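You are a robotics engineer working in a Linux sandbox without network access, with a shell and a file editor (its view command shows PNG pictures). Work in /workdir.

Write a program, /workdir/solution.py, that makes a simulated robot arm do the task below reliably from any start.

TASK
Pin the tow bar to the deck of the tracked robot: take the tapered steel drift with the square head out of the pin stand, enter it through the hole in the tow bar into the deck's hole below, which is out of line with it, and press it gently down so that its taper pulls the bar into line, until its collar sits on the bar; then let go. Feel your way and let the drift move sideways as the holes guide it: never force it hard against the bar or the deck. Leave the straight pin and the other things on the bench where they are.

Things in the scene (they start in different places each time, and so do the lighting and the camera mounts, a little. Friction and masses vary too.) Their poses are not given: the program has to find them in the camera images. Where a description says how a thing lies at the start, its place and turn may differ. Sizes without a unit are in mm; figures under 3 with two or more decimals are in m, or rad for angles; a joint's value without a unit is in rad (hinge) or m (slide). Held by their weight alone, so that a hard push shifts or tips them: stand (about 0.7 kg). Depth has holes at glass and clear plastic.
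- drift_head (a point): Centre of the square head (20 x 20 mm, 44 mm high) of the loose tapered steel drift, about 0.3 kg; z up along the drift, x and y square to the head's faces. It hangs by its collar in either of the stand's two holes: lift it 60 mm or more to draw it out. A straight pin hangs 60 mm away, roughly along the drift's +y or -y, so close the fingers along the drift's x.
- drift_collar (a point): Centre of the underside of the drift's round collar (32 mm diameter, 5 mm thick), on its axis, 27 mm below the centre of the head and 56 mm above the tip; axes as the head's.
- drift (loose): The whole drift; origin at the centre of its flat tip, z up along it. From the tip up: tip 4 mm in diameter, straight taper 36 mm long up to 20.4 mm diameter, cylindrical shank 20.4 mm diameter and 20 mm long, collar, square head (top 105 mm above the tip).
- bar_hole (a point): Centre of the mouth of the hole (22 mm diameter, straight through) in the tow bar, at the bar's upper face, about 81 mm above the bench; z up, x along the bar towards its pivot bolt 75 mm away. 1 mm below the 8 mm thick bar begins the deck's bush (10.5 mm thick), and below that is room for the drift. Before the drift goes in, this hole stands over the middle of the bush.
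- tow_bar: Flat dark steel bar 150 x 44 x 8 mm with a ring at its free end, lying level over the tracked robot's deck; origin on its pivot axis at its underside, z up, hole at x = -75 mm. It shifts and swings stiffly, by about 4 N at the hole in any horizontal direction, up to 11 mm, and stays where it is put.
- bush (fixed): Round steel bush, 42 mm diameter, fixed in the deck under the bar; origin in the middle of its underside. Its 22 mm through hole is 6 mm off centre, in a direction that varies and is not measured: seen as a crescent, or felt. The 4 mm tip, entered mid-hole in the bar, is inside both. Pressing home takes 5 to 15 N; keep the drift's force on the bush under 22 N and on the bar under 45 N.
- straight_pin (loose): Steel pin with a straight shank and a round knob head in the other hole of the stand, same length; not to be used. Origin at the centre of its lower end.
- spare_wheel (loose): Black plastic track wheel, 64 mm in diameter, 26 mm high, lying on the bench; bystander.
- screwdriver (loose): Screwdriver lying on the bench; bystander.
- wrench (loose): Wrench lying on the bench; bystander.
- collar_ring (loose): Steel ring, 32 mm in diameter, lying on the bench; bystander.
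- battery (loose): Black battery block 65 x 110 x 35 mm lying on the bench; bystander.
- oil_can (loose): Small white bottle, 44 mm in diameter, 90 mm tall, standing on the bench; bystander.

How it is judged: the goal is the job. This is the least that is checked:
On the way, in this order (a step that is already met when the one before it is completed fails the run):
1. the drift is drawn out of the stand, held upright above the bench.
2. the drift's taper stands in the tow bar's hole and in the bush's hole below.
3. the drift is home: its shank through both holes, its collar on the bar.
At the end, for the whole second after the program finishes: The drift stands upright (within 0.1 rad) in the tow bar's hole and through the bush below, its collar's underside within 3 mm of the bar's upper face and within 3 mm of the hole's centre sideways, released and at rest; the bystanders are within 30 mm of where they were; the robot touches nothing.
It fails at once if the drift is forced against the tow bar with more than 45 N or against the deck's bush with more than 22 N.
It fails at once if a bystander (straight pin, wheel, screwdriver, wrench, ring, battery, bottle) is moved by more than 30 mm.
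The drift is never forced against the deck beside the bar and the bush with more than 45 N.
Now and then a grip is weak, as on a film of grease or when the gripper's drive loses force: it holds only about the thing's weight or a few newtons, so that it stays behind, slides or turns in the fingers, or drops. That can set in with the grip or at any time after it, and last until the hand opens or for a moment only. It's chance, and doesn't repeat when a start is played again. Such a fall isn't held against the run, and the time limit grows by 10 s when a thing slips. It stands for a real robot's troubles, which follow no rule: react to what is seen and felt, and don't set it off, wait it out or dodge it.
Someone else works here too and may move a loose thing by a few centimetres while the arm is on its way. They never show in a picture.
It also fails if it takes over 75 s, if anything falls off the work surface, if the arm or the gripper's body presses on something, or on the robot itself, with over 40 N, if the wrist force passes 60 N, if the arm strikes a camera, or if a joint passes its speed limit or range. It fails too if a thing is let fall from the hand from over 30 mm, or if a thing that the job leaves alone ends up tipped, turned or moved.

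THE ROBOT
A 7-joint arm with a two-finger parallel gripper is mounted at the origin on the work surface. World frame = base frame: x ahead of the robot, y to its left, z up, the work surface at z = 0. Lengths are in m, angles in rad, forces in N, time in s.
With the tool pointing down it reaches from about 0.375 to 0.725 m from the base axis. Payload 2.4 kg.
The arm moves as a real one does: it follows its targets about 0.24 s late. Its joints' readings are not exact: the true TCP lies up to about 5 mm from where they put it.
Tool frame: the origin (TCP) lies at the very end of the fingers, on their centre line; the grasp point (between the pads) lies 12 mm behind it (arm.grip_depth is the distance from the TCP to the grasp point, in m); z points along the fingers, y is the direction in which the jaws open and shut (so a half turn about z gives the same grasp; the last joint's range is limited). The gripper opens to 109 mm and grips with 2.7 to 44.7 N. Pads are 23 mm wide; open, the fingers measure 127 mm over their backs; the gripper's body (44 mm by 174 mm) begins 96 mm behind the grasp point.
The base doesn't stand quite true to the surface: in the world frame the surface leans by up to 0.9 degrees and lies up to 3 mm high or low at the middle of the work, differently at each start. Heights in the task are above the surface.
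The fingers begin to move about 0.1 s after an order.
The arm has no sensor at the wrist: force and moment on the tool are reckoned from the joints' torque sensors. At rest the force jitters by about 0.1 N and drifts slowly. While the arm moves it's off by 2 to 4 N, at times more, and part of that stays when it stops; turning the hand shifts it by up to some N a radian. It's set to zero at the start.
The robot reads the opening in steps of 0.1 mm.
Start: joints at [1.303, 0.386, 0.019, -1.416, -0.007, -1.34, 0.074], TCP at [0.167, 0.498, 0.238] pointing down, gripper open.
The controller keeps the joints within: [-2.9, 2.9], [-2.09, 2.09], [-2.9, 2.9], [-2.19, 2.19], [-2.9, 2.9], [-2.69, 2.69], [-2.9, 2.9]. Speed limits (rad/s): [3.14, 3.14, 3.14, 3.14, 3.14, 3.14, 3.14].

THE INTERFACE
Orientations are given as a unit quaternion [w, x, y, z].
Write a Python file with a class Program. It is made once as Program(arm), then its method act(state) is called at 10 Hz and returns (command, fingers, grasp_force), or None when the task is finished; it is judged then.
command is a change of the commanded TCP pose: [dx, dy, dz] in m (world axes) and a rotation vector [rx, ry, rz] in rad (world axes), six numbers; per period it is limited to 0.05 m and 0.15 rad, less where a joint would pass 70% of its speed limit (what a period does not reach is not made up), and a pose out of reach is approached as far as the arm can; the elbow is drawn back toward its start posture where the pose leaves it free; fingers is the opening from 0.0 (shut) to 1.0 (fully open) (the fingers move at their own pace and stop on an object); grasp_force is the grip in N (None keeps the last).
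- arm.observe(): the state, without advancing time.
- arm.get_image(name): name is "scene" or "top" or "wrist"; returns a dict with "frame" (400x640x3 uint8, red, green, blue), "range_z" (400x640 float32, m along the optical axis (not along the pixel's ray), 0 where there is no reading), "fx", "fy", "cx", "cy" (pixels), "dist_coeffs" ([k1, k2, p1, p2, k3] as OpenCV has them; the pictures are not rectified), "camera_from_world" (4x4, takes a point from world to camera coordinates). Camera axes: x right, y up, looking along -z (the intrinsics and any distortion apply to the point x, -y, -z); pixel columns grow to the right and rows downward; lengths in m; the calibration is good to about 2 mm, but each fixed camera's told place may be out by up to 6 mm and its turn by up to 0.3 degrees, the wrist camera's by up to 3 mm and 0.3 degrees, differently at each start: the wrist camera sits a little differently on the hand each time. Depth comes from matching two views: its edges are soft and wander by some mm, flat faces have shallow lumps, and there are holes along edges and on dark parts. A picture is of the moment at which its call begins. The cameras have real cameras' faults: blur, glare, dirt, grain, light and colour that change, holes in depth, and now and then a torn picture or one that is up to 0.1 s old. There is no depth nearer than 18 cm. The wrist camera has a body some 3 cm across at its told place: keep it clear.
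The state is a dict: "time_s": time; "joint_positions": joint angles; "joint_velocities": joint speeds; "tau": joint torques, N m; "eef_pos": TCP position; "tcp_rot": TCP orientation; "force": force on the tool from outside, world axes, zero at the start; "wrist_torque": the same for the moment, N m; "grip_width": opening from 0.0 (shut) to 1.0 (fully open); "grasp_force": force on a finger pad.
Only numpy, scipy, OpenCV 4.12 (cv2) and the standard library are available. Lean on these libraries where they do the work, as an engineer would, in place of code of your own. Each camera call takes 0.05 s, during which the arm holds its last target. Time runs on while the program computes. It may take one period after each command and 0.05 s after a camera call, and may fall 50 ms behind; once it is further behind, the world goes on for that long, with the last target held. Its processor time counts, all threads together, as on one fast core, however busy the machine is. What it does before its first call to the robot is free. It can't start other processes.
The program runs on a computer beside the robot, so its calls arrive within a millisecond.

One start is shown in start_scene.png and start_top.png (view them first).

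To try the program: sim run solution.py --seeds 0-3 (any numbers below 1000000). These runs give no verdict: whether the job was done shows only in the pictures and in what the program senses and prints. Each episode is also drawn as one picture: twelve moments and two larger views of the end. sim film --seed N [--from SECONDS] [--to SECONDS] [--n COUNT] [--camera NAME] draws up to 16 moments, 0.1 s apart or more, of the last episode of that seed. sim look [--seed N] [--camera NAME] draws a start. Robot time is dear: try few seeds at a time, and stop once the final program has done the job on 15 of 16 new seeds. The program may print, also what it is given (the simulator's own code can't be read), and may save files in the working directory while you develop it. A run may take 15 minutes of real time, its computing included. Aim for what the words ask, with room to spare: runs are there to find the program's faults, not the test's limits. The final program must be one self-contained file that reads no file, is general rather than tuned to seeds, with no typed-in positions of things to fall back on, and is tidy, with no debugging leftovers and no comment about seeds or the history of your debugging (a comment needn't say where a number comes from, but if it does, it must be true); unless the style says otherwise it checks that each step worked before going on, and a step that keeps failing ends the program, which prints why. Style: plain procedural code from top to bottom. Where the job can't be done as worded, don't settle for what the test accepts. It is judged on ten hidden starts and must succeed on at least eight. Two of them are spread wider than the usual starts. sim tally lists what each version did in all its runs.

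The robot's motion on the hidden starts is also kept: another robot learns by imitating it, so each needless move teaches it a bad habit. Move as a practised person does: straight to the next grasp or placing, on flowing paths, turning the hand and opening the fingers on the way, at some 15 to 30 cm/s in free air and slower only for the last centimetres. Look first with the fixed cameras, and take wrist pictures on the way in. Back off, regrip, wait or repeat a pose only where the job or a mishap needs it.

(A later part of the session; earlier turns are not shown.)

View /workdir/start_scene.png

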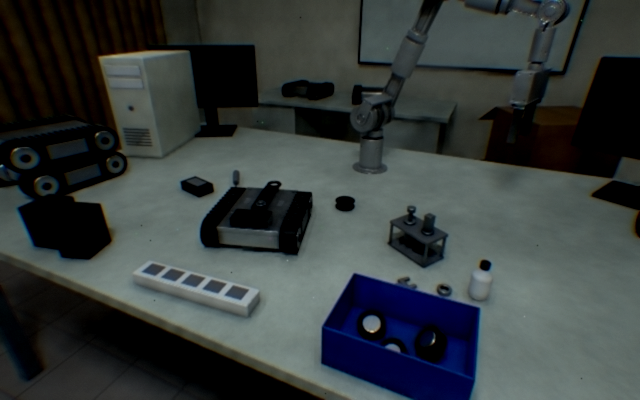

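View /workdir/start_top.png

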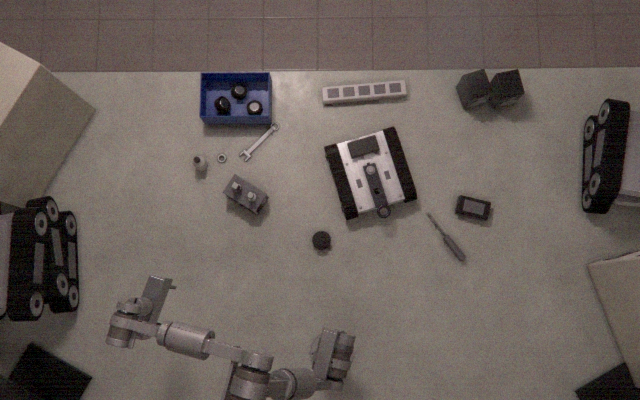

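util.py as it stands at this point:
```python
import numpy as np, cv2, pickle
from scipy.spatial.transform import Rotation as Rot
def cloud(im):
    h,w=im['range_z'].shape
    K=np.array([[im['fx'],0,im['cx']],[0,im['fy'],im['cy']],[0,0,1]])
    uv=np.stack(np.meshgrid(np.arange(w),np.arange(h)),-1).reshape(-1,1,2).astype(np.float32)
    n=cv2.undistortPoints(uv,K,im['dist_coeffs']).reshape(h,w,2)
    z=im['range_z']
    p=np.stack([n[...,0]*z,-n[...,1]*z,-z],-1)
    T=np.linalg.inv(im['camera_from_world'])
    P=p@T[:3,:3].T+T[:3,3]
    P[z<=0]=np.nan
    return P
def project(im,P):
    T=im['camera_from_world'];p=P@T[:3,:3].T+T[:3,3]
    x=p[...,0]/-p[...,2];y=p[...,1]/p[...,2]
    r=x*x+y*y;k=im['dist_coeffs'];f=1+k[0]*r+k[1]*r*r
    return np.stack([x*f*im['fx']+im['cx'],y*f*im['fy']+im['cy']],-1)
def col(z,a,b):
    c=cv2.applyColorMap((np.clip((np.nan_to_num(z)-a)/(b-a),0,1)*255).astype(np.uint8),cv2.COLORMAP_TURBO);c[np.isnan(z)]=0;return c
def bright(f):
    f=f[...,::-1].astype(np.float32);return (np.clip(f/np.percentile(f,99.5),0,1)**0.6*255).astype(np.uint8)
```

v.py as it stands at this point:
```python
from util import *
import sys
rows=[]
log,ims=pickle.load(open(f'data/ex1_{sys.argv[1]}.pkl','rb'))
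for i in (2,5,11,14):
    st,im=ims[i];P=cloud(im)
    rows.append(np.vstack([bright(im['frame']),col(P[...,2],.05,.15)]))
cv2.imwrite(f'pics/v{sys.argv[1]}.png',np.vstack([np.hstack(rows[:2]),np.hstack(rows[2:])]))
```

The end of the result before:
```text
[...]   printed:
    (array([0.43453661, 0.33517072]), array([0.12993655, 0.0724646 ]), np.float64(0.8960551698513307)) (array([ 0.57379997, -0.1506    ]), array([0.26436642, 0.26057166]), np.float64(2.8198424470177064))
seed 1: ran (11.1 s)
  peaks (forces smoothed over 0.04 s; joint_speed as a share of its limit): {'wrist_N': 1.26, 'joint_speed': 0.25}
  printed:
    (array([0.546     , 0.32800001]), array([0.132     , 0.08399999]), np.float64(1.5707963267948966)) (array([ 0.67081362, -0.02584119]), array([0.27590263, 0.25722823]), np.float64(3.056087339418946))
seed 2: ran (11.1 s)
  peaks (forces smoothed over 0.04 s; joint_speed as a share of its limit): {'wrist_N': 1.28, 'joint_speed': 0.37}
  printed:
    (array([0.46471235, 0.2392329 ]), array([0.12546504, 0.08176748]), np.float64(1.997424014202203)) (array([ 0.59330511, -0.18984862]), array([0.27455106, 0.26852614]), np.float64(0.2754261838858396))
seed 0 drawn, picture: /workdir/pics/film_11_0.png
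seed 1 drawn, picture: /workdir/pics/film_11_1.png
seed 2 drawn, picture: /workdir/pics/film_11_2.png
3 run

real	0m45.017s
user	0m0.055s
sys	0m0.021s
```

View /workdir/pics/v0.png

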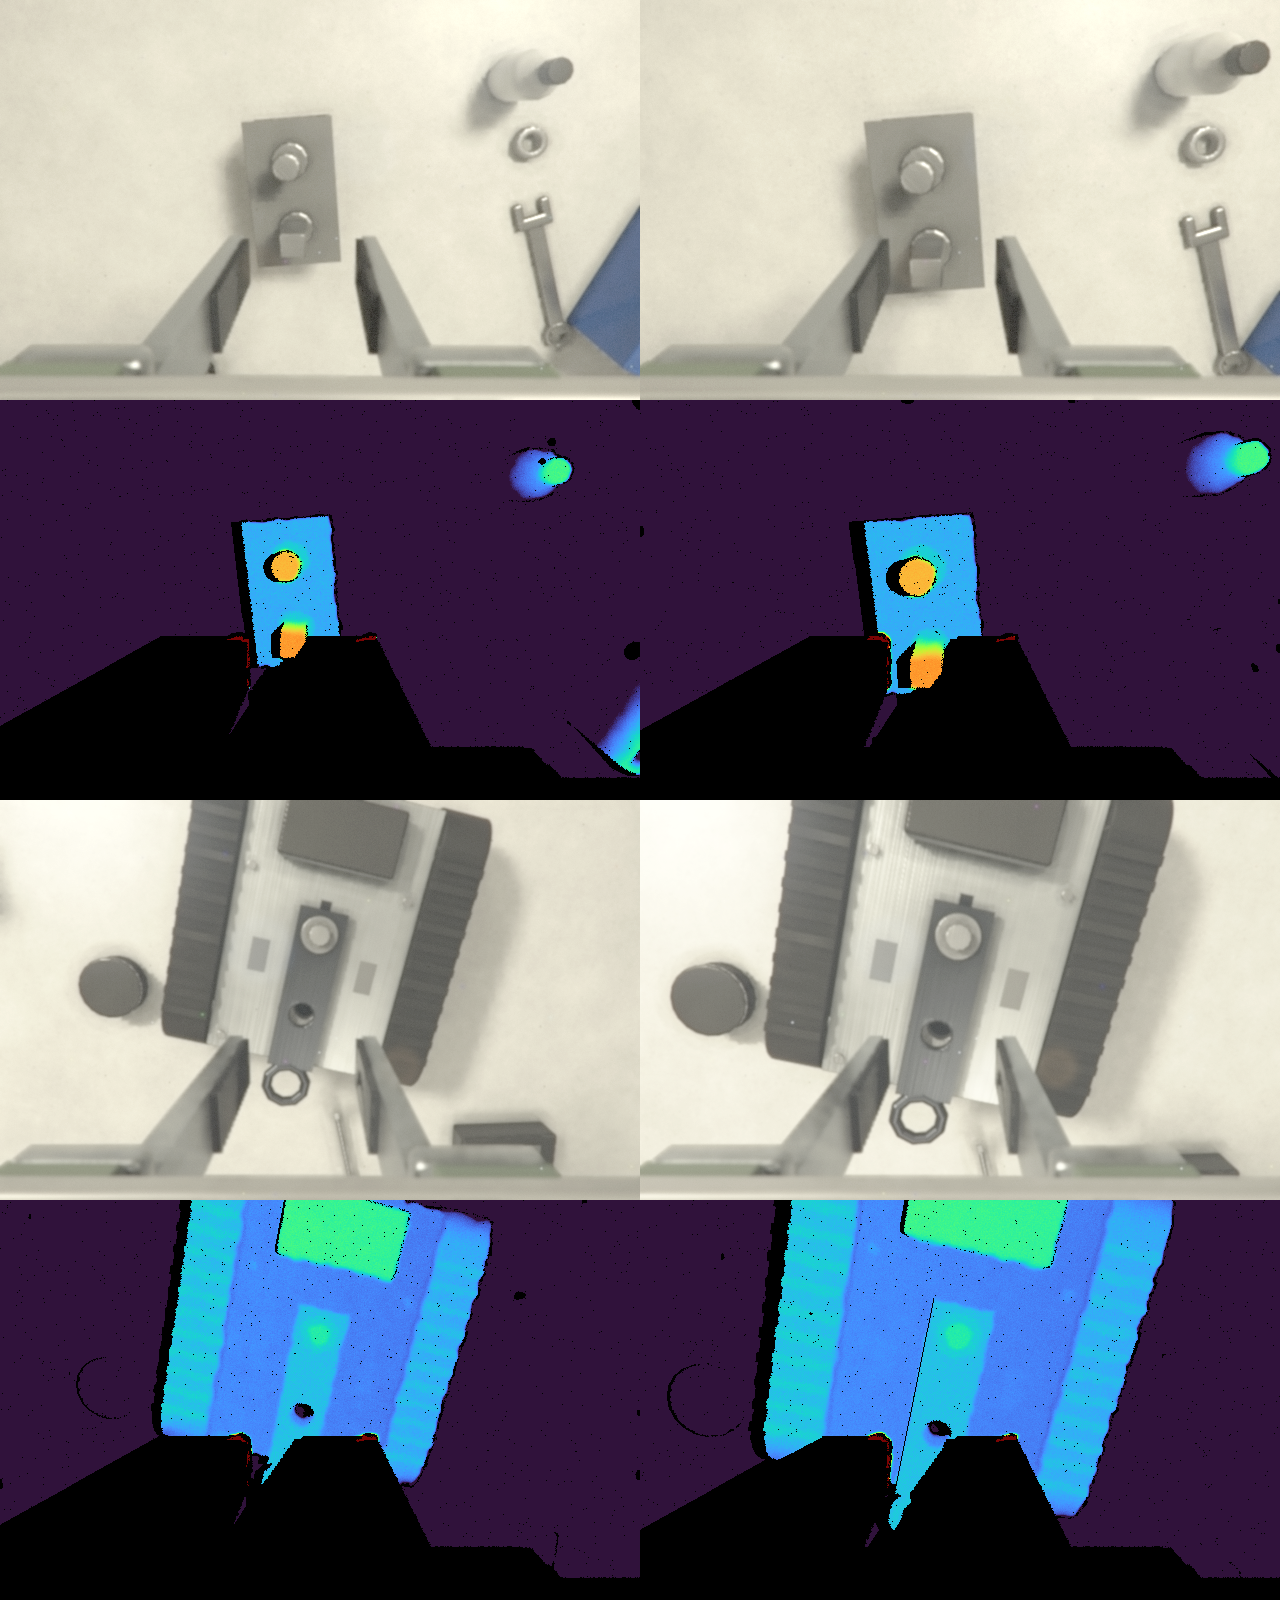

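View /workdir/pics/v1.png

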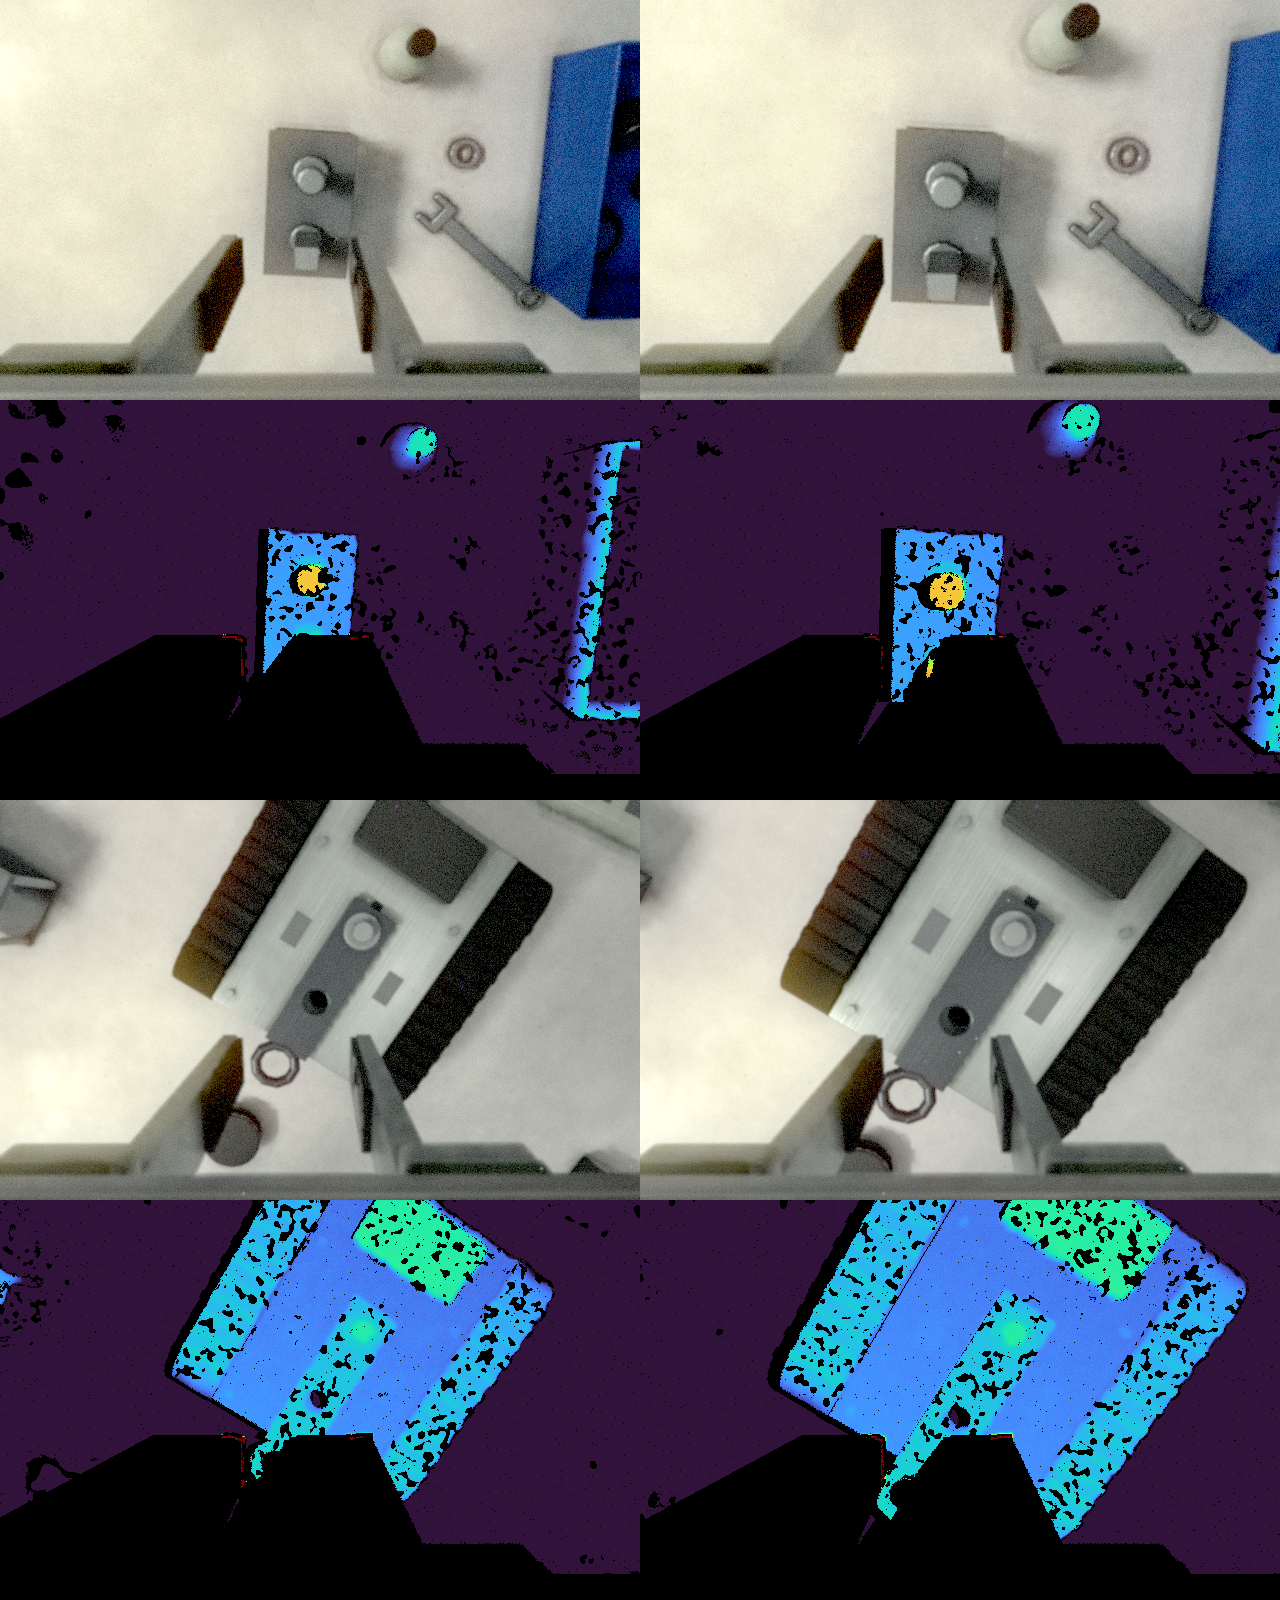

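```bash
cd /workdir; cat > v.py <<'E'
from util import *
np.set_printoptions(precision=4,suppress=True,linewidth=160)
rows=[]
for k in range(3):
    log,ims=pickle.load(open(f'data/ex1_{k}.pkl','rb'))
    for st,im in ims[::2]:
        R=Rot.from_quat(st['tcp_rot'],scalar_first=True).as_matrix();T=np.linalg.inv(im['camera_from_world'])
        print(k,R.T@(T[:3,3]-st['eef_pos']), Rot.from_matrix(R.T@T[:3,:3]).as_euler('xyz',degrees=True),st['grip_width'])
    r=[]
    for i in (5,14):
        st,im=ims[i];P=cloud(im)
        s=np.s_[150:300,225:375]
        r+=[cv2.resize(x,None,fx=3,fy=3,interpolation=cv2.INTER_CUBIC) for x in (bright(im['frame'][s]),col(P[...,2][s],.03,.13))]
    rows.append(np.hstack(r))
cv2.imwrite('pics/v.png',np.vstack(rows))
for st,cp in log[::2]: print(round(st['time_s'],2),cp,(st['eef_pos']-cp)*1000,st['force'].round(2),st['wrist_torque'].round(2))
rows=[]
for k in range(8):
    d=pickle.load(open(f'data/start{k}.pkl','rb'));im=d['wrist'];s=np.s_[215:375,90:510]
    rows.append(np.hstack([bright(im['frame'][s]),col(np.where(im['range_z']>0,im['range_z'],np.nan)[s],.17,.45)]))
cv2.imwrite('pics/v1.png',np.hstack([np.vstack(rows[:4]),np.vstack(rows[4:])]))
E
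python3 v.py
```

View /workdir/pics/v.png

View /workdir/pics/v1.png

```text
0 [ 0.0654  0.0089 -0.1768] [167.1425  -0.0083  90.03  ] 0.45
0 [ 0.0654  0.0089 -0.1768] [167.1425  -0.0082  90.0303] 0.45
0 [ 0.0654  0.0089 -0.1768] [167.1425  -0.0084  90.0301] 0.45
0 [ 0.0654  0.0089 -0.1768] [167.1425  -0.0083  90.0301] 0.45
0 [ 0.0654  0.0089 -0.1768] [167.1425  -0.0085  90.0302] 0.45
0 [ 0.0654  0.0089 -0.1768] [167.1424  -0.0082  90.0304] 0.45
0 [ 0.0654  0.0089 -0.1768] [167.1426  -0.0084  90.0301] 0.45
0 [ 0.0654  0.0089 -0.1768] [167.1426  -0.0084  90.0301] 0.45
1 [ 0.0654  0.0089 -0.1768] [167.1424  -0.0084  90.0302] 0.45
1 [ 0.0654  0.0089 -0.1768] [167.1426  -0.0084  90.03  ] 0.45
1 [ 0.0654  0.0089 -0.1768] [167.1425  -0.0083  90.0302] 0.45
1 [ 0.0654  0.0089 -0.1768] [167.1426  -0.0085  90.0301] 0.45
1 [ 0.0654  0.0089 -0.1768] [167.1424  -0.0085  90.0302] 0.45
1 [ 0.0654  0.0089 -0.1768] [167.1424  -0.0085  90.0299] 0.45
1 [ 0.0654  0.0089 -0.1768] [167.1424  -0.0084  90.0302] 0.45
1 [ 0.0654  0.0089 -0.1768] [167.1427  -0.0084  90.0301] 0.45
2 [ 0.0654  0.0089 -0.1768] [167.1425  -0.0084  90.0301] 0.45
2 [ 0.0652  0.0092 -0.1768] [167.1444  -0.0101  90.0578] 0.45
2 [ 0.0654  0.009  -0.1768] [167.1425  -0.0081  90.0302] 0.45
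2 [ 0.0654  0.0089 -0.1768] [167.1425  -0.0083  90.0301] 0.45
2 [ 0.0654  0.0089 -0.1768] [167.1423  -0.0082  90.0303] 0.45
2 [ 0.0654  0.0089 -0.1768] [167.1424  -0.0084  90.0296] 0.45
2 [ 0.0654  0.0089 -0.1768] [167.1425  -0.0082  90.0299] 0.45
2 [ 0.0654  0.0089 -0.1768] [167.1425  -0.0083  90.0302] 0.45
0.15 [0.1658 0.4965 0.2373] [-1.9667  1.1782 -0.0037] [-0.01  0.04 -0.02] [-0.  0.  0.]
0.35 [0.1803 0.4878 0.2374] [-13.5434   9.0381   0.6444] [-1.65 -0.78  0.08] [-0.18  0.28  0.09]
0.55 [0.2061 0.4723 0.2377] [-23.5594  16.3285   1.0925] [-1.6   0.26 -0.91] [0.02 0.22 0.03]
0.75 [0.2401 0.4519 0.238 ] [-32.537   21.9571   0.945 ] [-0.41  1.66 -1.13] [ 0.23  0.01 -0.05]
0.95 [0.2789 0.4286 0.2384] [-38.5841  25.8639   0.8617] [-0.47 -0.18 -0.35] [-0.02  0.05  0.02]
1.15 [0.3194 0.4043 0.2388] [-41.8696  26.6361   1.0877] [ 0.27  0.14 -1.42] [-0.02 -0.08 -0.01]
1.35 [0.3583 0.381  0.2392] [-41.9771  24.9393   1.742 ] [-0.1  -0.78 -0.46] [-0.13  0.02  0.03]
1.55 [0.3922 0.3606 0.2396] [-37.7299  22.2289   1.8545] [ 0.23  0.15 -1.01] [-0.   -0.04 -0.01]
1.8 [0.4181 0.345  0.2398] [-21.3647  11.5761   1.9967] [ 2.54 -1.65 -1.14] [-0.24 -0.36 -0.04]
2.0 [0.4326 0.3363 0.24  ] [-15.3794   9.7458   1.5746] [ 1.38  1.02 -2.08] [ 0.1  -0.28 -0.08]
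2.25 [0.4345 0.3352 0.24  ] [-1.1575  2.0808  1.1855] [ 0.12  0.55 -1.42] [ 0.04 -0.05 -0.01]
2.45 [0.4345 0.3352 0.24  ] [1.7308 0.7235 1.203 ] [ 0.1   0.56 -1.75] [ 0.01 -0.06 -0.02]
2.65 [0.4345 0.3352 0.24  ] [2.1823 0.8704 0.8958] [ 1.15  0.01 -1.84] [-0.07 -0.21 -0.05]
2.9 [0.4345 0.3352 0.2356] [2.0386 2.3934 4.9271] [ 1.64 -0.72 -1.33] [-0.18 -0.29 -0.04]
3.15 [0.4345 0.3352 0.21  ] [ 2.8279  0.7403 22.5234] [ 2.79 -1.26 -1.23] [-0.26 -0.48 -0.08]
3.35 [0.4345 0.3352 0.1844] [ 3.0337  0.4395 29.176 ] [ 1.22 -1.03  0.44] [-0.16 -0.19 -0.03]
3.6 [0.4345 0.3352 0.18  ] [2.7383 0.1617 8.4025] [ 0.82 -0.22 -1.16] [-0.07 -0.17 -0.03]
3.8 [0.4345 0.3352 0.18  ] [2.8081 0.1887 2.773 ] [ 1.33 -0.73 -1.05] [-0.16 -0.24 -0.03]
4.0 [0.4345 0.3352 0.18  ] [2.7904 0.1976 1.5008] [ 0.82 -0.38 -0.54] [-0.09 -0.16 -0.02]
4.25 [0.4345 0.3352 0.1859] [ 2.7797  0.1989 -5.1005] [ 1.68  0.02 -0.34] [-0.02 -0.28 -0.06]
4.5 [0.4345 0.3352 0.22  ] [  2.1305  -0.3813 -28.2113] [ 2.08 -1.21 -1.04] [-0.24 -0.34 -0.04]
4.7 [0.4345 0.3352 0.2541] [  2.548    0.0719 -35.4928] [ 1.5   0.2  -0.57] [ 0.01 -0.28 -0.07]
4.95 [0.4345 0.3352 0.26  ] [ 2.8564  0.2305 -8.7977] [ 1.52  0.14 -2.37] [-0.1  -0.31 -0.06]
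5.15 [0.4345 0.3352 0.26  ] [ 2.6376  0.113  -1.0943] [ 0.88 -1.09 -1.38] [-0.25 -0.2  -0.02]
5.35 [0.4345 0.3352 0.26  ] [2.6403 0.1113 0.612 ] [ 1.02 -0.89 -1.02] [-0.22 -0.18 -0.01]
5.6 [0.4351 0.3318 0.26  ] [2.1422 3.5438 1.1599] [ 0.82 -1.23 -1.29] [-0.22 -0.18 -0.01]
5.8 [0.4395 0.3068 0.26  ] [ 0.0752 24.7886  2.1685] [ 1.38  1.23 -1.42] [ 0.07 -0.22 -0.04]
6.0 [0.4474 0.2622 0.26  ] [-4.2349 45.1835  1.6456] [ 2.24  1.83 -1.29] [ 0.22 -0.38 -0.12]
6.2 [0.4577 0.2037 0.26  ] [-6.7185 61.4433  1.6192] [ 3.38 -0.21 -0.68] [-0.1  -0.59 -0.13]
6.4 [0.4696 0.1367 0.26  ] [-7.954  72.4613  1.7641] [ 2.14 -0.53 -0.32] [-0.1  -0.37 -0.09]
6.6 [0.4819 0.0669 0.26  ] [-9.0487 77.0918  1.8004] [ 2.83 -1.35 -0.12] [-0.22 -0.47 -0.09]
6.8 [ 0.4937 -0.0001  0.26  ] [-9.3149 75.7638  2.1804] [ 1.54  0.05 -1.33] [-0.05 -0.27 -0.07]
7.0 [ 0.504  -0.0587  0.26  ] [-9.763  68.0699  2.4149] [ 2.53 -1.16 -2.06] [-0.3  -0.45 -0.1 ]
7.25 [ 0.5119 -0.1033  0.26  ] [-6.0261 39.8464  2.5163] [ 4.14 -4.39 -2.83] [-0.7  -0.75 -0.18]
7.45 [ 0.5163 -0.1282  0.26  ] [-5.3309 29.501   2.6333] [ 4.89 -3.36 -2.26] [-0.66 -0.82 -0.19]
7.7 [ 0.5169 -0.1316  0.26  ] [-0.332   4.9499  2.0752] [ 4.7  -0.93 -1.33] [-0.18 -0.81 -0.21]
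7.9 [ 0.5169 -0.1316  0.26  ] [1.868  1.3214 1.4526] [ 4.89 -0.77 -0.88] [-0.16 -0.84 -0.23]
8.1 [ 0.5169 -0.1316  0.26  ] [2.9587 1.6863 0.9318] [ 5.14 -0.78 -0.67] [-0.18 -0.86 -0.22]
8.35 [ 0.5169 -0.1316  0.257 ] [3.9925 1.3793 3.5739] [ 3.79 -2.57  0.78] [-0.4  -0.64 -0.15]
8.55 [ 0.5169 -0.1316  0.2379] [ 3.3607  0.3451 18.3026] [ 4.02 -1.5   0.65] [-0.21 -0.69 -0.18]
8.8 [ 0.5169 -0.1316  0.2121] [ 2.8926  0.0975 25.0298] [ 4.42 -2.19 -0.13] [-0.37 -0.74 -0.18]
9.0 [ 0.5169 -0.1316  0.193 ] [ 2.9532  0.1071 23.3339] [ 2.95 -3.42  0.75] [-0.53 -0.5  -0.1 ]
9.25 [ 0.5169 -0.1316  0.19  ] [2.7255 0.1704 6.5063] [ 3.45 -2.75  0.93] [-0.42 -0.58 -0.14]
9.45 [ 0.5169 -0.1316  0.19  ] [2.7871 0.1405 2.3584] [ 3.8  -2.37  0.29] [-0.38 -0.64 -0.16]
9.65 [ 0.5169 -0.1316  0.19  ] [2.7554 0.1531 1.0614] [ 3.8  -3.31  0.34] [-0.52 -0.64 -0.15]
```

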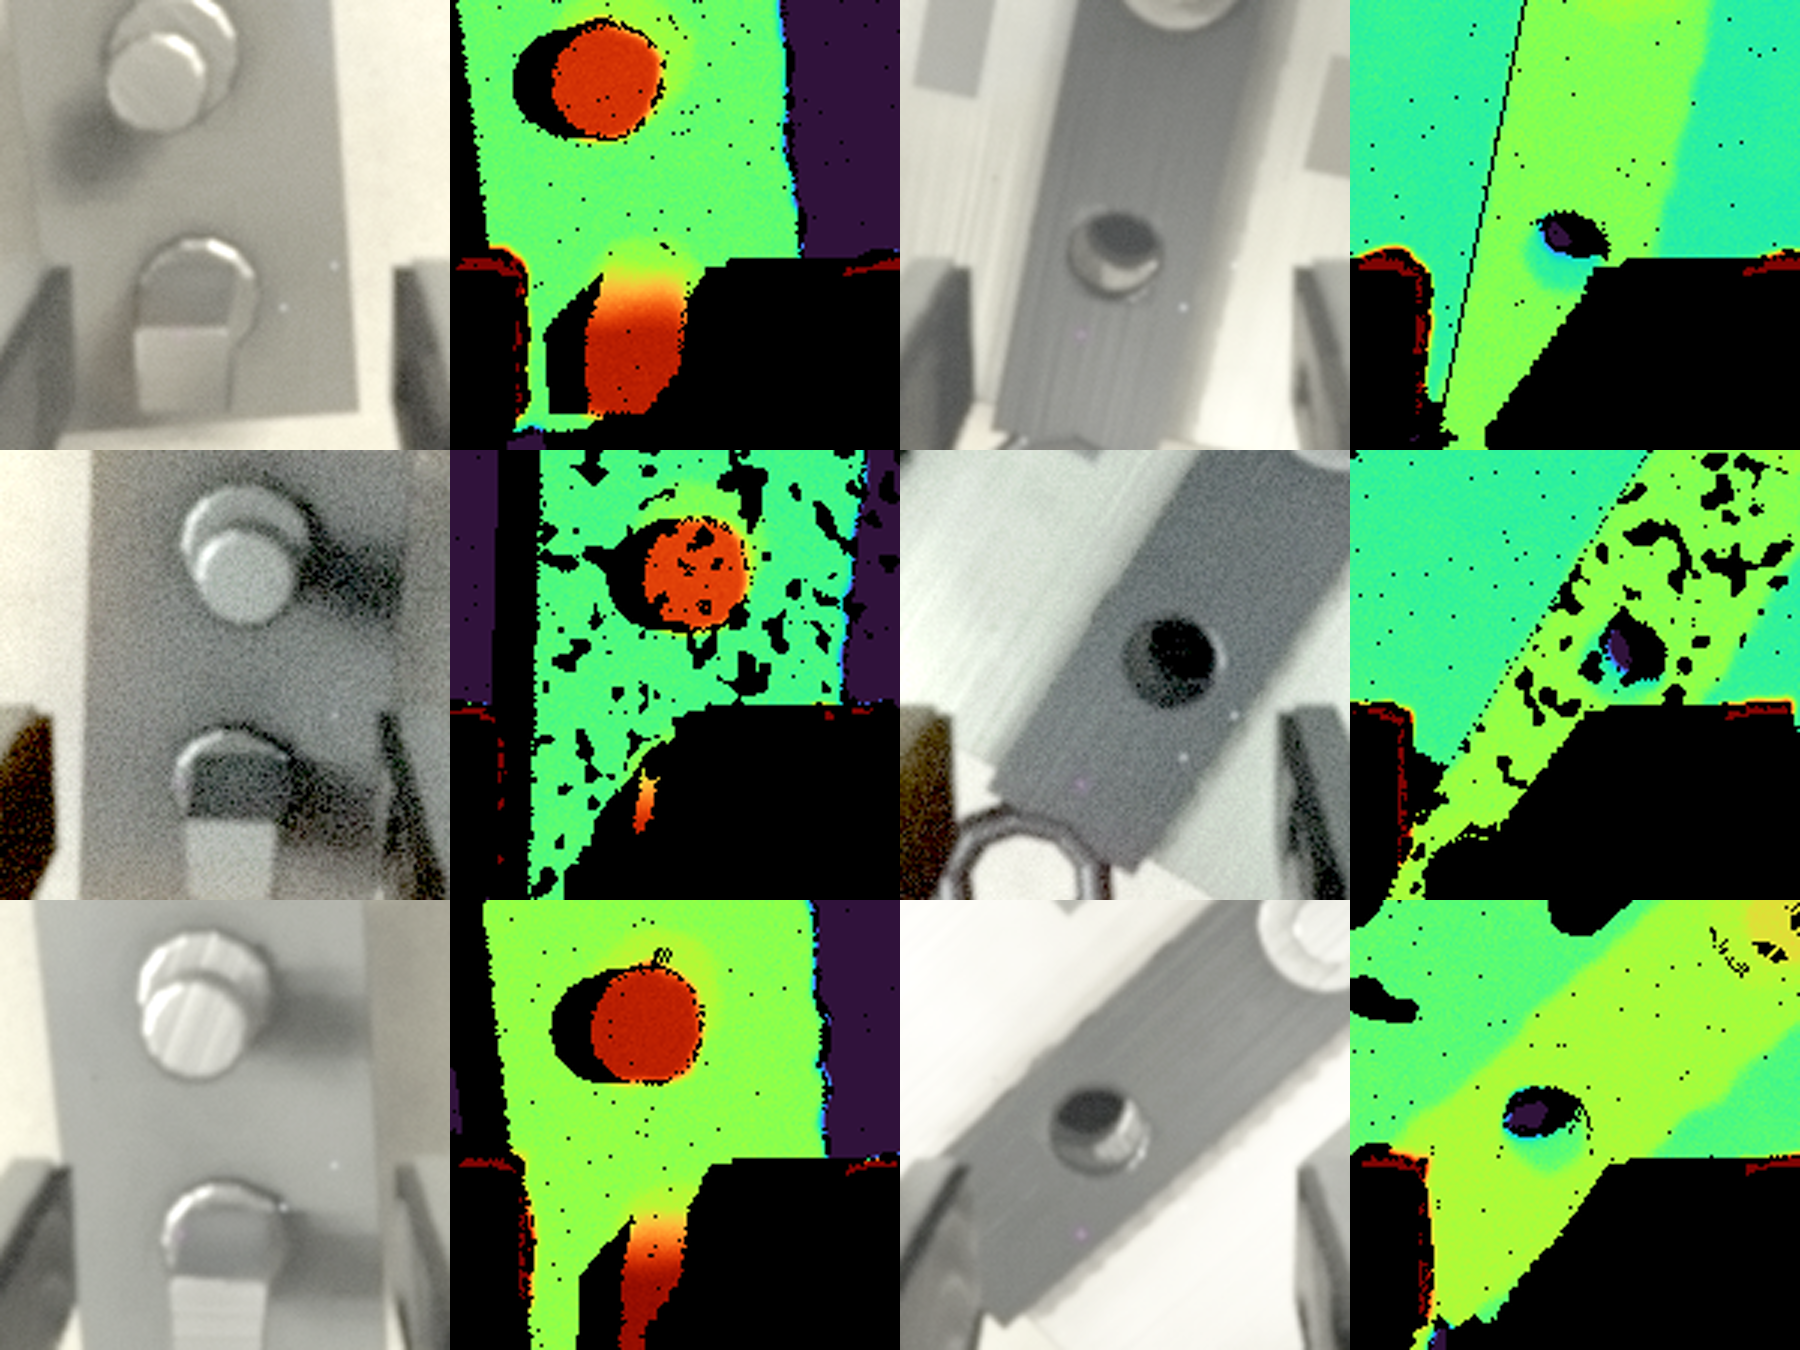

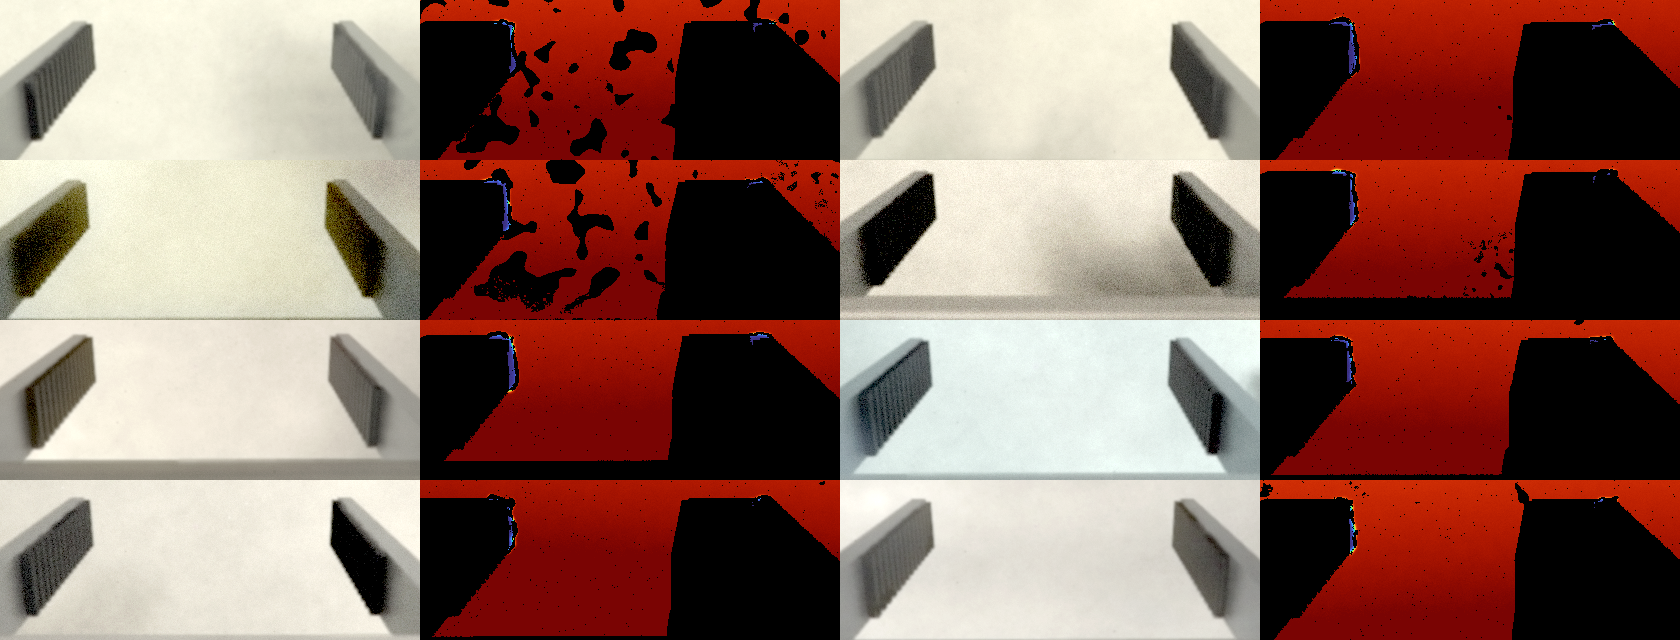

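```bash
cd /workdir; cat > v.py <<'E'
from util import *
np.set_printoptions(precision=4,suppress=True,linewidth=160)
for k in range(3):
    log,ims=pickle.load(open(f'data/ex1_{k}.pkl','rb'))
    F=np.array([s['force'] for s,_ in log]);M=np.array([s['wrist_torque'] for s,_ in log]);tau=np.array([s['tau'] for s,_ in log])
    A=np.c_[F,np.ones(len(F))];c=np.linalg.lstsq(A,M,rcond=None)[0];print(c.T,(M-A@c).std(0))
    R=Rot.from_quat([s['tcp_rot'] for s,_ in log],scalar_first=True);Ft=R.inv().apply(F);Mt=R.inv().apply(M)
    A=np.c_[Ft,np.ones(len(F))];c=np.linalg.lstsq(A,Mt,rcond=None)[0];print('tool',c.T,(Mt-A@c).std(0))
    for st,im in ims[2::3]:
        P=cloud(im)[:230:3,::3].reshape(-1,3);P=P[np.abs(P[:,2])<.02]
        for t in(.02,.004,.002):
            A=np.c_[P[:,:2]-st['eef_pos'][:2],np.ones(len(P))];c=np.linalg.lstsq(A,P[:,2],rcond=None)[0];P=P[np.abs(A@c-P[:,2])<t]
        print('plane',np.degrees(c[:2]),c[2],len(P), Rot.from_quat(st['tcp_rot'],scalar_first=True).apply([0,0,1]))
rows=[]
for k in (0,3,5):
    d=pickle.load(open(f'data/start{k}.pkl','rb'));im=d['wrist'];b=bright(im['frame'])
    rows.append(cv2.resize(np.hstack([b[220:360,90:200],b[220:360,400:510]]),None,fx=4,fy=4,interpolation=cv2.INTER_NEAREST))
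cv2.imwrite('pics/v.png',np.hstack(rows[:2]))
for k in range(8):
    st=pickle.load(open(f'data/start{k}.pkl','rb'))['st'];print(st['eef_pos'],st['tcp_rot'],st['joint_positions'])
E
python3 v.py
```

View /workdir/pics/v.png

```text
[[ 0.0062 -0.0328 -0.008   0.0077]
 [ 0.0302  0.0019 -0.0641  0.0023]
 [ 0.0069  0.0633  0.0024 -0.0028]] [0.0443 0.0467 0.0409]
tool [[-0.0012  0.0243  0.0766  0.0112]
 [-0.0375  0.0073  0.01   -0.0038]
 [-0.0739 -0.0016  0.001  -0.0029]] [0.042  0.0242 0.0155]
plane [-0.2887  0.417 ] -0.0007931152078100962 14113 [ 0.0005  0.0046 -1.    ]
plane [-0.2913  0.4169] -0.0007756038890880847 13770 [ 0.0017  0.005  -1.    ]
plane [-0.2863  0.4104] -0.0008296552490388244 14021 [ 0.0011  0.0048 -1.    ]
plane [-0.3271  0.7605] -0.005321372471339619 7929 [ 0.0036 -0.0009 -1.    ]
plane [-0.3449  0.7475] -0.005265171923249721 5902 [ 0.0021 -0.0004 -1.    ]
[[ 0.0051  0.0287  0.0578 -0.0168]
 [-0.0201  0.0016 -0.0441  0.0093]
 [-0.0523  0.0342 -0.0138 -0.053 ]] [0.0268 0.0234 0.0421]
tool [[ 0.0033 -0.0268  0.0208  0.0161]
 [ 0.0289 -0.0005 -0.0767 -0.009 ]
 [-0.0178  0.0749 -0.0049  0.0042]] [0.0105 0.0163 0.0176]
plane [-1.2471 -0.4964] -0.0035212005334725872 12016 [ 0.0034  0.0055 -1.    ]
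plane [-1.294  -0.4412] -0.003563322117453418 12613 [ 0.0036  0.0054 -1.    ]
plane [-1.2279 -0.538 ] -0.0034433681571484497 11601 [ 0.0031  0.0051 -1.    ]
plane [-1.4093  0.0415] -0.00427900151359145 7632 [ 0.0054 -0.0005 -1.    ]
plane [-1.4242  0.0165] -0.004079099635833273 6093 [ 0.0051 -0.0005 -1.    ]
[[-0.0034  0.1557  0.0351 -0.006 ]
 [-0.1642  0.0011  0.0131 -0.0117]
 [-0.0461 -0.0106 -0.0027  0.0026]] [0.0261 0.0188 0.0167]
tool [[-0.0068 -0.1599 -0.0359 -0.0098]
 [ 0.1609  0.0069 -0.0159 -0.0059]
 [ 0.0423  0.0168 -0.0002 -0.0012]] [0.0224 0.0219 0.0079]
plane [-0.7411  0.2893] 0.0031196461427068596 12073 [ 0.0036 -0.0006 -1.    ]
plane [-0.73    0.2776] 0.0033032057772163156 12431 [ 0.0043 -0.0002 -1.    ]
plane [-0.7241  0.285 ] 0.003031471397333695 11871 [ 0.0041 -0.0002 -1.    ]
plane [-0.7697  0.8642] -0.0008515136456394054 6976 [ 0.003  -0.0008 -1.    ]
plane [-0.7669  0.8581] -0.0006586237178502574 5083 [ 0.0029 -0.0015 -1.    ]
[0.1638 0.4977 0.2372] [-0.0006  0.8111  0.5848 -0.0022] [ 1.3037  0.3857  0.0219 -1.4193 -0.0047 -1.3393  0.0757]
[0.1628 0.4971 0.2372] [ 0.0003  0.8098  0.5867 -0.0031] [ 1.3054  0.3857  0.0219 -1.4193 -0.0047 -1.3418  0.0727]
[0.1632 0.4983 0.2382] [-0.0006  0.81    0.5865 -0.002 ] [ 1.3053  0.3857  0.0218 -1.4164 -0.0047 -1.3418  0.0731]
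[0.1654 0.4976 0.2359] [-0.0002  0.8119  0.5837 -0.0027] [ 1.3007  0.3882  0.0218 -1.4192 -0.0046 -1.3381  0.0753]
[0.1654 0.4977 0.2359] [-0.0002  0.8119  0.5838 -0.0026] [ 1.3007  0.3883  0.0219 -1.4192 -0.0047 -1.3378  0.0754]
[0.1634 0.4984 0.2359] [ 0.      0.8101  0.5862 -0.0023] [ 1.3053  0.3883  0.0219 -1.4192 -0.0055 -1.3378  0.074 ]
[0.1655 0.4977 0.2372] [-0.001   0.8119  0.5838 -0.0016] [ 1.3007  0.3857  0.0219 -1.4193 -0.0047 -1.3378  0.0753]
[0.1629 0.4972 0.2359] [ 0.0011  0.8102  0.5861 -0.0041] [ 1.3054  0.3883  0.0218 -1.4193 -0.0048 -1.3418  0.0742]
```

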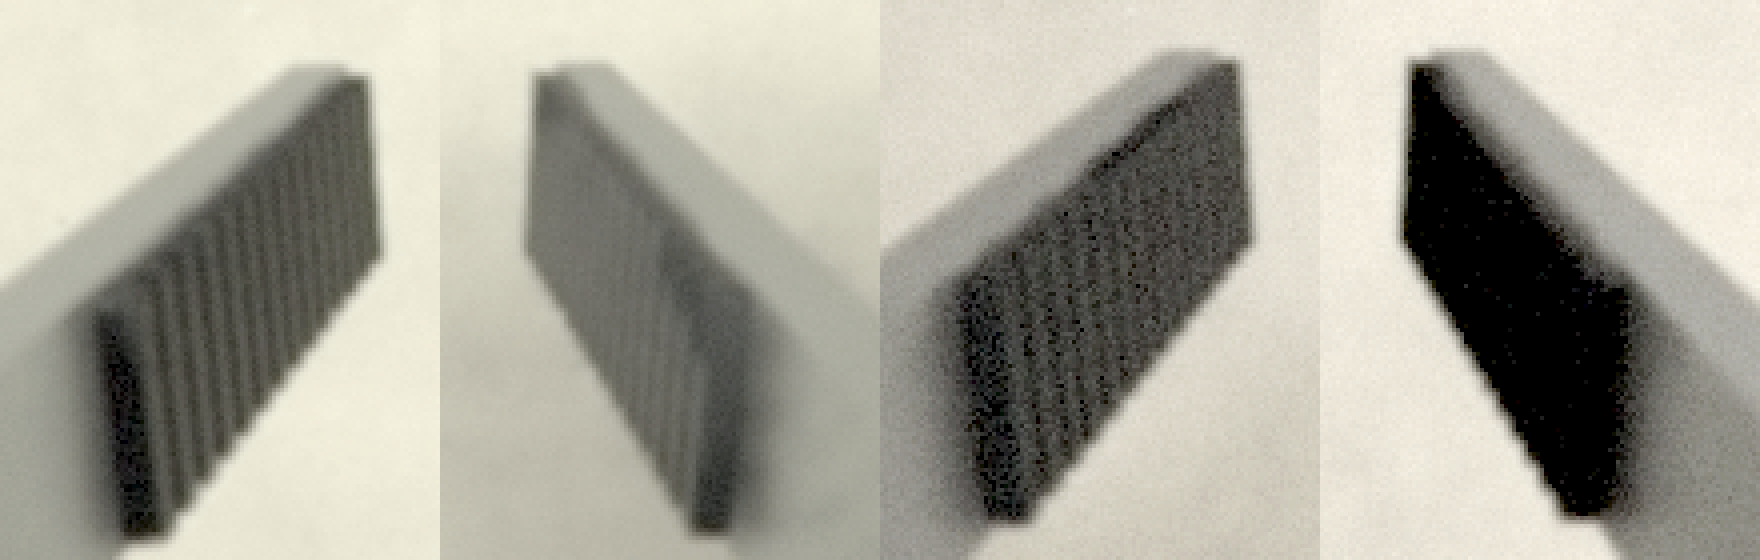

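```bash
cd /workdir; cat > v.py <<'E'
from util import *
np.set_printoptions(precision=3,suppress=True,linewidth=200)
for k in range(2):
    log,ims=pickle.load(open(f'data/ex1_{k}.pkl','rb'))
    for st,cp in log[-26:]: print(round(st['time_s'],2),(st['eef_pos']-cp)*1000,st['force'].round(2),st['wrist_torque'].round(2),st['tau'],st['joint_positions'][3:])
E
python3 v.py; python3 -c "import matplotlib"
```

```text
7.0 [-10.016  65.426   3.713] [-0.8  -2.12  0.61] [ 0.04 -0.07 -0.17] [ -0.128 -14.401  -1.438  10.349   0.228  -0.248  -0.256] [-1.336  0.103 -1.403 -1.104]
7.1 [-9.295 59.513  3.78 ] [-1.53 -1.05 -0.01] [ 0.03 -0.06 -0.13] [ -0.524 -15.309  -1.969  10.744  -0.018   0.019  -0.143] [-1.304  0.112 -1.414 -1.066]
7.25 [-6.514 38.857  3.716] [-1.18 -1.51 -0.08] [-0.04 -0.2  -0.17] [  1.992 -16.315  -0.895  10.732   0.194  -0.262  -0.096] [-1.258  0.123 -1.426 -1.015]
7.35 [-7.686 35.375  3.837] [-1.76  1.63 -0.83] [ 0.04  0.08 -0.  ] [ -1.963 -17.1    -3.342  11.248  -0.217   0.138   0.087] [-1.231  0.129 -1.44  -0.986]
7.45 [-6.315 28.197  3.893] [-1.1  -0.58 -1.38] [ 0.1  -0.01 -0.09] [ -0.86  -18.13   -1.248  11.234  -0.094  -0.017  -0.069] [-1.205  0.132 -1.449 -0.959]
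7.55 [-4.85  16.585  3.93 ] [-2.44 -2.07  0.32] [ 0.05 -0.12 -0.25] [  0.511 -17.246   0.029  10.635   0.163   0.029  -0.166] [-1.183  0.133 -1.457 -0.935]
7.7 [-0.745  4.57   3.221] [-0.7  -1.96 -1.74] [ 0.17  0.   -0.12] [  0.301 -19.478  -0.64   11.328  -0.609  -0.184  -0.096] [-1.161  0.132 -1.461 -0.912]
7.8 [-0.011  2.132  2.893] [-1.27 -0.63 -1.57] [ 0.12 -0.01 -0.1 ] [ -0.711 -19.089  -0.959  11.422  -0.665   0.135  -0.108] [-1.155  0.128 -1.465 -0.903]
7.9 [-0.036  1.543  2.692] [-1.45 -1.22 -1.25] [ 0.13 -0.02 -0.12] [ -0.337 -19.976  -0.613  11.039  -0.672   0.006  -0.067] [-1.153  0.123 -1.468 -0.897]
8.0 [0.574 1.823 1.992] [-0.79 -2.02 -0.43] [ 0.1  -0.02 -0.12] [ -0.023 -23.796  -0.411  10.209  -0.648   0.149   0.012] [-1.153  0.118 -1.468 -0.892]
8.1 [2.008 2.926 1.3  ] [-1.12 -1.8   0.45] [ 0.02 -0.06 -0.13] [ -0.417 -27.973  -0.344   8.511  -0.496   0.252  -0.072] [-1.153  0.112 -1.467 -0.887]
8.2 [2.676 2.227 1.727] [-1.05 -1.27 -0.03] [ 0.05 -0.05 -0.12] [ -0.481 -27.616  -0.495   7.243  -0.504   0.282  -0.103] [-1.153  0.106 -1.466 -0.883]
8.35 [1.986 0.927 5.25 ] [-1.26 -1.13 -0.18] [ 0.08 -0.04 -0.12] [ -0.567 -27.338  -0.467   7.382  -0.555   0.298  -0.156] [-1.156  0.099 -1.465 -0.878]
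8.45 [ 1.63   0.443 12.228] [ 0.05 -1.25 -0.09] [ 0.07  0.02 -0.04] [ -0.864 -27.229  -0.747   7.002  -0.633   0.156  -0.027] [-1.161  0.095 -1.461 -0.875]
8.55 [ 1.433  0.152 19.816] [-1.19 -2.32 -0.16] [ 0.13 -0.03 -0.16] [  0.034 -26.847   0.09    7.097  -0.489   0.327  -0.039] [-1.172  0.091 -1.45  -0.873]
8.65 [ 1.314  0.062 25.976] [-0.5  -2.94  1.12] [ 0.05 -0.04 -0.13] [  0.197 -23.238   0.171   6.548  -0.313   0.096  -0.057] [-1.19   0.088 -1.432 -0.871]
8.8 [ 1.17   0.034 26.685] [ 0.69 -3.5   0.63] [ 0.12  0.03 -0.05] [  0.111 -17.302   0.2     6.46   -0.426   0.004  -0.046] [-1.222  0.084 -1.396 -0.869]
8.9 [ 1.301 -0.013 28.29 ] [ 0.89 -1.63  0.19] [0.06 0.03 0.01] [ -0.822 -17.842  -0.537   6.528  -0.523   0.107   0.075] [-1.243  0.082 -1.371 -0.868]
9.0 [ 1.298  0.071 25.135] [-0.4  -1.53  0.65] [ 0.01 -0.03 -0.07] [ -0.593 -17.789  -0.306   6.709  -0.482   0.169   0.006] [-1.266  0.08  -1.344 -0.867]
9.1 [ 1.211  0.134 17.902] [-0.69 -0.37  1.1 ] [-0.08 -0.06 -0.06] [ -1.197 -17.849  -0.655   6.694  -0.549   0.24   -0.01 ] [-1.287  0.078 -1.32  -0.866]
9.25 [1.095 0.16  7.945] [-0.67 -2.52 -0.89] [ 0.15 -0.   -0.12] [ -0.009 -19.222  -0.117   7.371  -0.554   0.151  -0.124] [-1.307  0.074 -1.295 -0.863]
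9.35 [1.12  0.131 5.047] [-0.75 -2.05  0.41] [ 0.05 -0.04 -0.12] [ -0.222 -18.141   0.007   6.658  -0.428   0.187  -0.049] [-1.314  0.072 -1.288 -0.862]
9.45 [1.143 0.112 3.509] [-1.52 -2.54  0.76] [ 0.05 -0.08 -0.18] [  0.304 -19.465   0.369   6.67   -0.342   0.297  -0.154] [-1.317  0.069 -1.284 -0.859]
9.55 [1.117 0.128 2.403] [-1.97 -2.76  1.01] [ 0.05 -0.11 -0.21] [  0.588 -22.058   0.744   6.774  -0.302   0.293  -0.163] [-1.32   0.065 -1.282 -0.857]
9.65 [1.069 0.146 1.525] [-1.53 -2.47  1.65] [-0.02 -0.1  -0.18] [  0.278 -25.12    0.601   6.369  -0.363   0.165  -0.127] [-1.321  0.062 -1.281 -0.854]
9.75 [1.012 0.187 0.894] [-1.48 -2.2   1.61] [-0.02 -0.1  -0.16] [  0.013 -27.298   0.44    6.498  -0.332   0.271  -0.148] [-1.323  0.059 -1.281 -0.852]
7.0 [-5.743 50.654  2.547] [-0.08  0.34  0.73] [ 0.04 -0.03  0.02] [ -1.553 -17.989  -2.442  10.22   -0.043  -0.349   0.041] [-1.081  0.042 -1.496 -0.641]
7.1 [-5.148 45.31   2.846] [-3.36  0.36  0.36] [0.02 0.08 0.15] [ -1.838 -18.004  -2.661  11.088  -0.226   0.337   0.155] [-1.074  0.048 -1.498 -0.613]
7.25 [-2.742 28.542  2.919] [-3.98 -0.79 -0.27] [-0.13  0.15  0.17] [ -0.586 -18.401  -1.693  11.386   0.008   0.424   0.209] [-1.06   0.053 -1.504 -0.578]
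7.35 [-1.924 28.134  2.325] [-3.05 -0.28  0.28] [0.01 0.06 0.06] [ -1.331 -18.464  -2.384  11.06   -0.046   0.241   0.039] [-1.05   0.057 -1.507 -0.56 ]
7.45 [-0.608 23.156  1.818] [-4.66  1.5  -0.65] [0.02 0.19 0.23] [ -2.366 -19.167  -3.011  11.744  -0.374   0.73    0.251] [-1.04   0.059 -1.511 -0.542]
7.55 [ 0.99  14.961  1.5  ] [-3.67  0.54 -0.11] [0.01 0.11 0.13] [ -1.5   -19.225  -1.496  11.415  -0.279   0.443   0.036] [-1.031  0.059 -1.515 -0.527]
7.7 [2.747 5.213 1.342] [-2.01  0.41  0.16] [0.01 0.06 0.08] [ -1.355 -19.384  -0.853  10.996  -0.746   0.119   0.141] [-1.024  0.057 -1.518 -0.512]
7.8 [3.332 2.897 1.264] [-2.08  0.54  1.35] [ 0.03 -0.03  0.08] [ -1.609 -18.674  -0.893  10.502  -0.706   0.039   0.18 ] [-1.022  0.055 -1.519 -0.506]
7.9 [3.668 1.939 1.038] [-2.28  0.34  0.76] [0.02 0.02 0.06] [ -1.438 -20.748  -0.732  10.403  -0.752   0.234  -0.007] [-1.022  0.051 -1.519 -0.502]
8.0 [4.057 1.506 0.713] [-1.84 -0.15  1.37] [ 0.02 -0.04  0.01] [ -1.113 -23.311  -0.428   9.296  -0.622   0.044   0.029] [-1.022  0.048 -1.519 -0.499]
8.1 [4.455 1.252 0.389] [-2.23 -0.12  1.69] [ 0.04 -0.05  0.02] [ -1.135 -26.539  -0.45    8.007  -0.589   0.098   0.023] [-1.022  0.044 -1.519 -0.497]
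8.2 [4.772 1.101 0.181] [-1.94  0.26  1.68] [ 0.04 -0.08  0.04] [ -1.479 -28.556  -0.583   6.761  -0.587   0.234   0.021] [-1.022  0.04  -1.519 -0.494]
8.35 [4.349 0.855 3.529] [-2.38 -0.34  1.71] [ 0.03 -0.06  0.01] [ -1.094 -27.839  -0.248   6.902  -0.678   0.531   0.098] [-1.025  0.035 -1.519 -0.491]
8.45 [ 4.218  0.755 10.666] [-2.51  0.12  1.29] [ 0.03 -0.01  0.04] [ -1.307 -27.72   -0.38    6.836  -0.619   0.614   0.075] [-1.029  0.032 -1.515 -0.489]
8.55 [ 4.15   0.696 18.366] [-3.27 -0.08  2.48] [ 0.03 -0.07  0.03] [ -1.112 -26.857  -0.285   6.541  -0.613   0.548   0.083] [-1.04   0.03  -1.504 -0.488]
8.65 [ 4.083  0.701 24.587] [-3.6  -0.23  1.38] [0.03 0.01 0.02] [ -1.094 -24.788  -0.253   7.081  -0.669   0.756  -0.054] [-1.058  0.028 -1.486 -0.487]
8.8 [ 3.938  0.724 25.357] [-3.67  0.98  1.2 ] [0.05 0.02 0.13] [ -1.939 -17.544  -0.794   7.204  -0.883   0.708   0.088] [-1.092  0.026 -1.45  -0.486]
8.9 [ 4.119  0.691 27.27 ] [-4.11 -0.23  1.93] [ 0.03 -0.01  0.04] [ -1.178 -17.453  -0.149   7.096  -0.593   0.747   0.096] [-1.114  0.025 -1.425 -0.486]
9.0 [ 4.077  0.74  24.047] [-3.46  0.45  0.13] [0.02 0.1  0.1 ] [ -1.732 -19.339  -0.668   7.917  -0.786   0.749   0.165] [-1.137  0.024 -1.398 -0.485]
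9.1 [ 3.973  0.752 16.712] [-2.86 -1.24  0.34] [-0.02  0.04 -0.06] [ -0.435 -19.635   0.18    7.718  -0.492   0.667  -0.034] [-1.158  0.023 -1.374 -0.484]
9.25 [3.853 0.718 6.658] [-2.93  0.28  0.99] [ 0.03 -0.01  0.06] [ -1.372 -19.256  -0.542   7.366  -0.773   0.619   0.041] [-1.179  0.021 -1.35  -0.483]
9.35 [3.885 0.691 3.74 ] [-3.63  1.23  1.12] [0.06 0.01 0.16] [ -2.176 -18.986  -1.073   7.437  -0.818   0.706   0.179] [-1.185  0.019 -1.342 -0.482]
9.45 [3.92  0.676 2.396] [-3.46  0.25  0.89] [0.02 0.04 0.08] [ -1.516 -19.41   -0.496   7.533  -0.774   0.739  -0.019] [-1.189  0.017 -1.338 -0.481]
9.55 [3.912 0.682 1.572] [-3.19  0.67  1.  ] [0.04 0.01 0.1 ] [ -1.725 -20.449  -0.655   7.374  -0.745   0.547   0.181] [-1.191  0.015 -1.337 -0.479]
9.65 [3.88  0.686 0.98 ] [-3.11  0.59  1.52] [ 0.05 -0.03  0.1 ] [ -1.748 -21.548  -0.598   7.056  -0.716   0.658   0.05 ] [-1.192  0.013 -1.336 -0.478]
9.75 [3.846 0.686 0.506] [-3.31  0.88  1.99] [ 0.06 -0.05  0.12] [ -1.992 -23.33   -0.745   6.982  -0.818   0.514   0.178] [-1.193  0.011 -1.336 -0.476]
Traceback (most recent call last):
  File "<string>", line 1, in <module>
    import matplotlib
ModuleNotFoundError: No module named 'matplotlib'
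```

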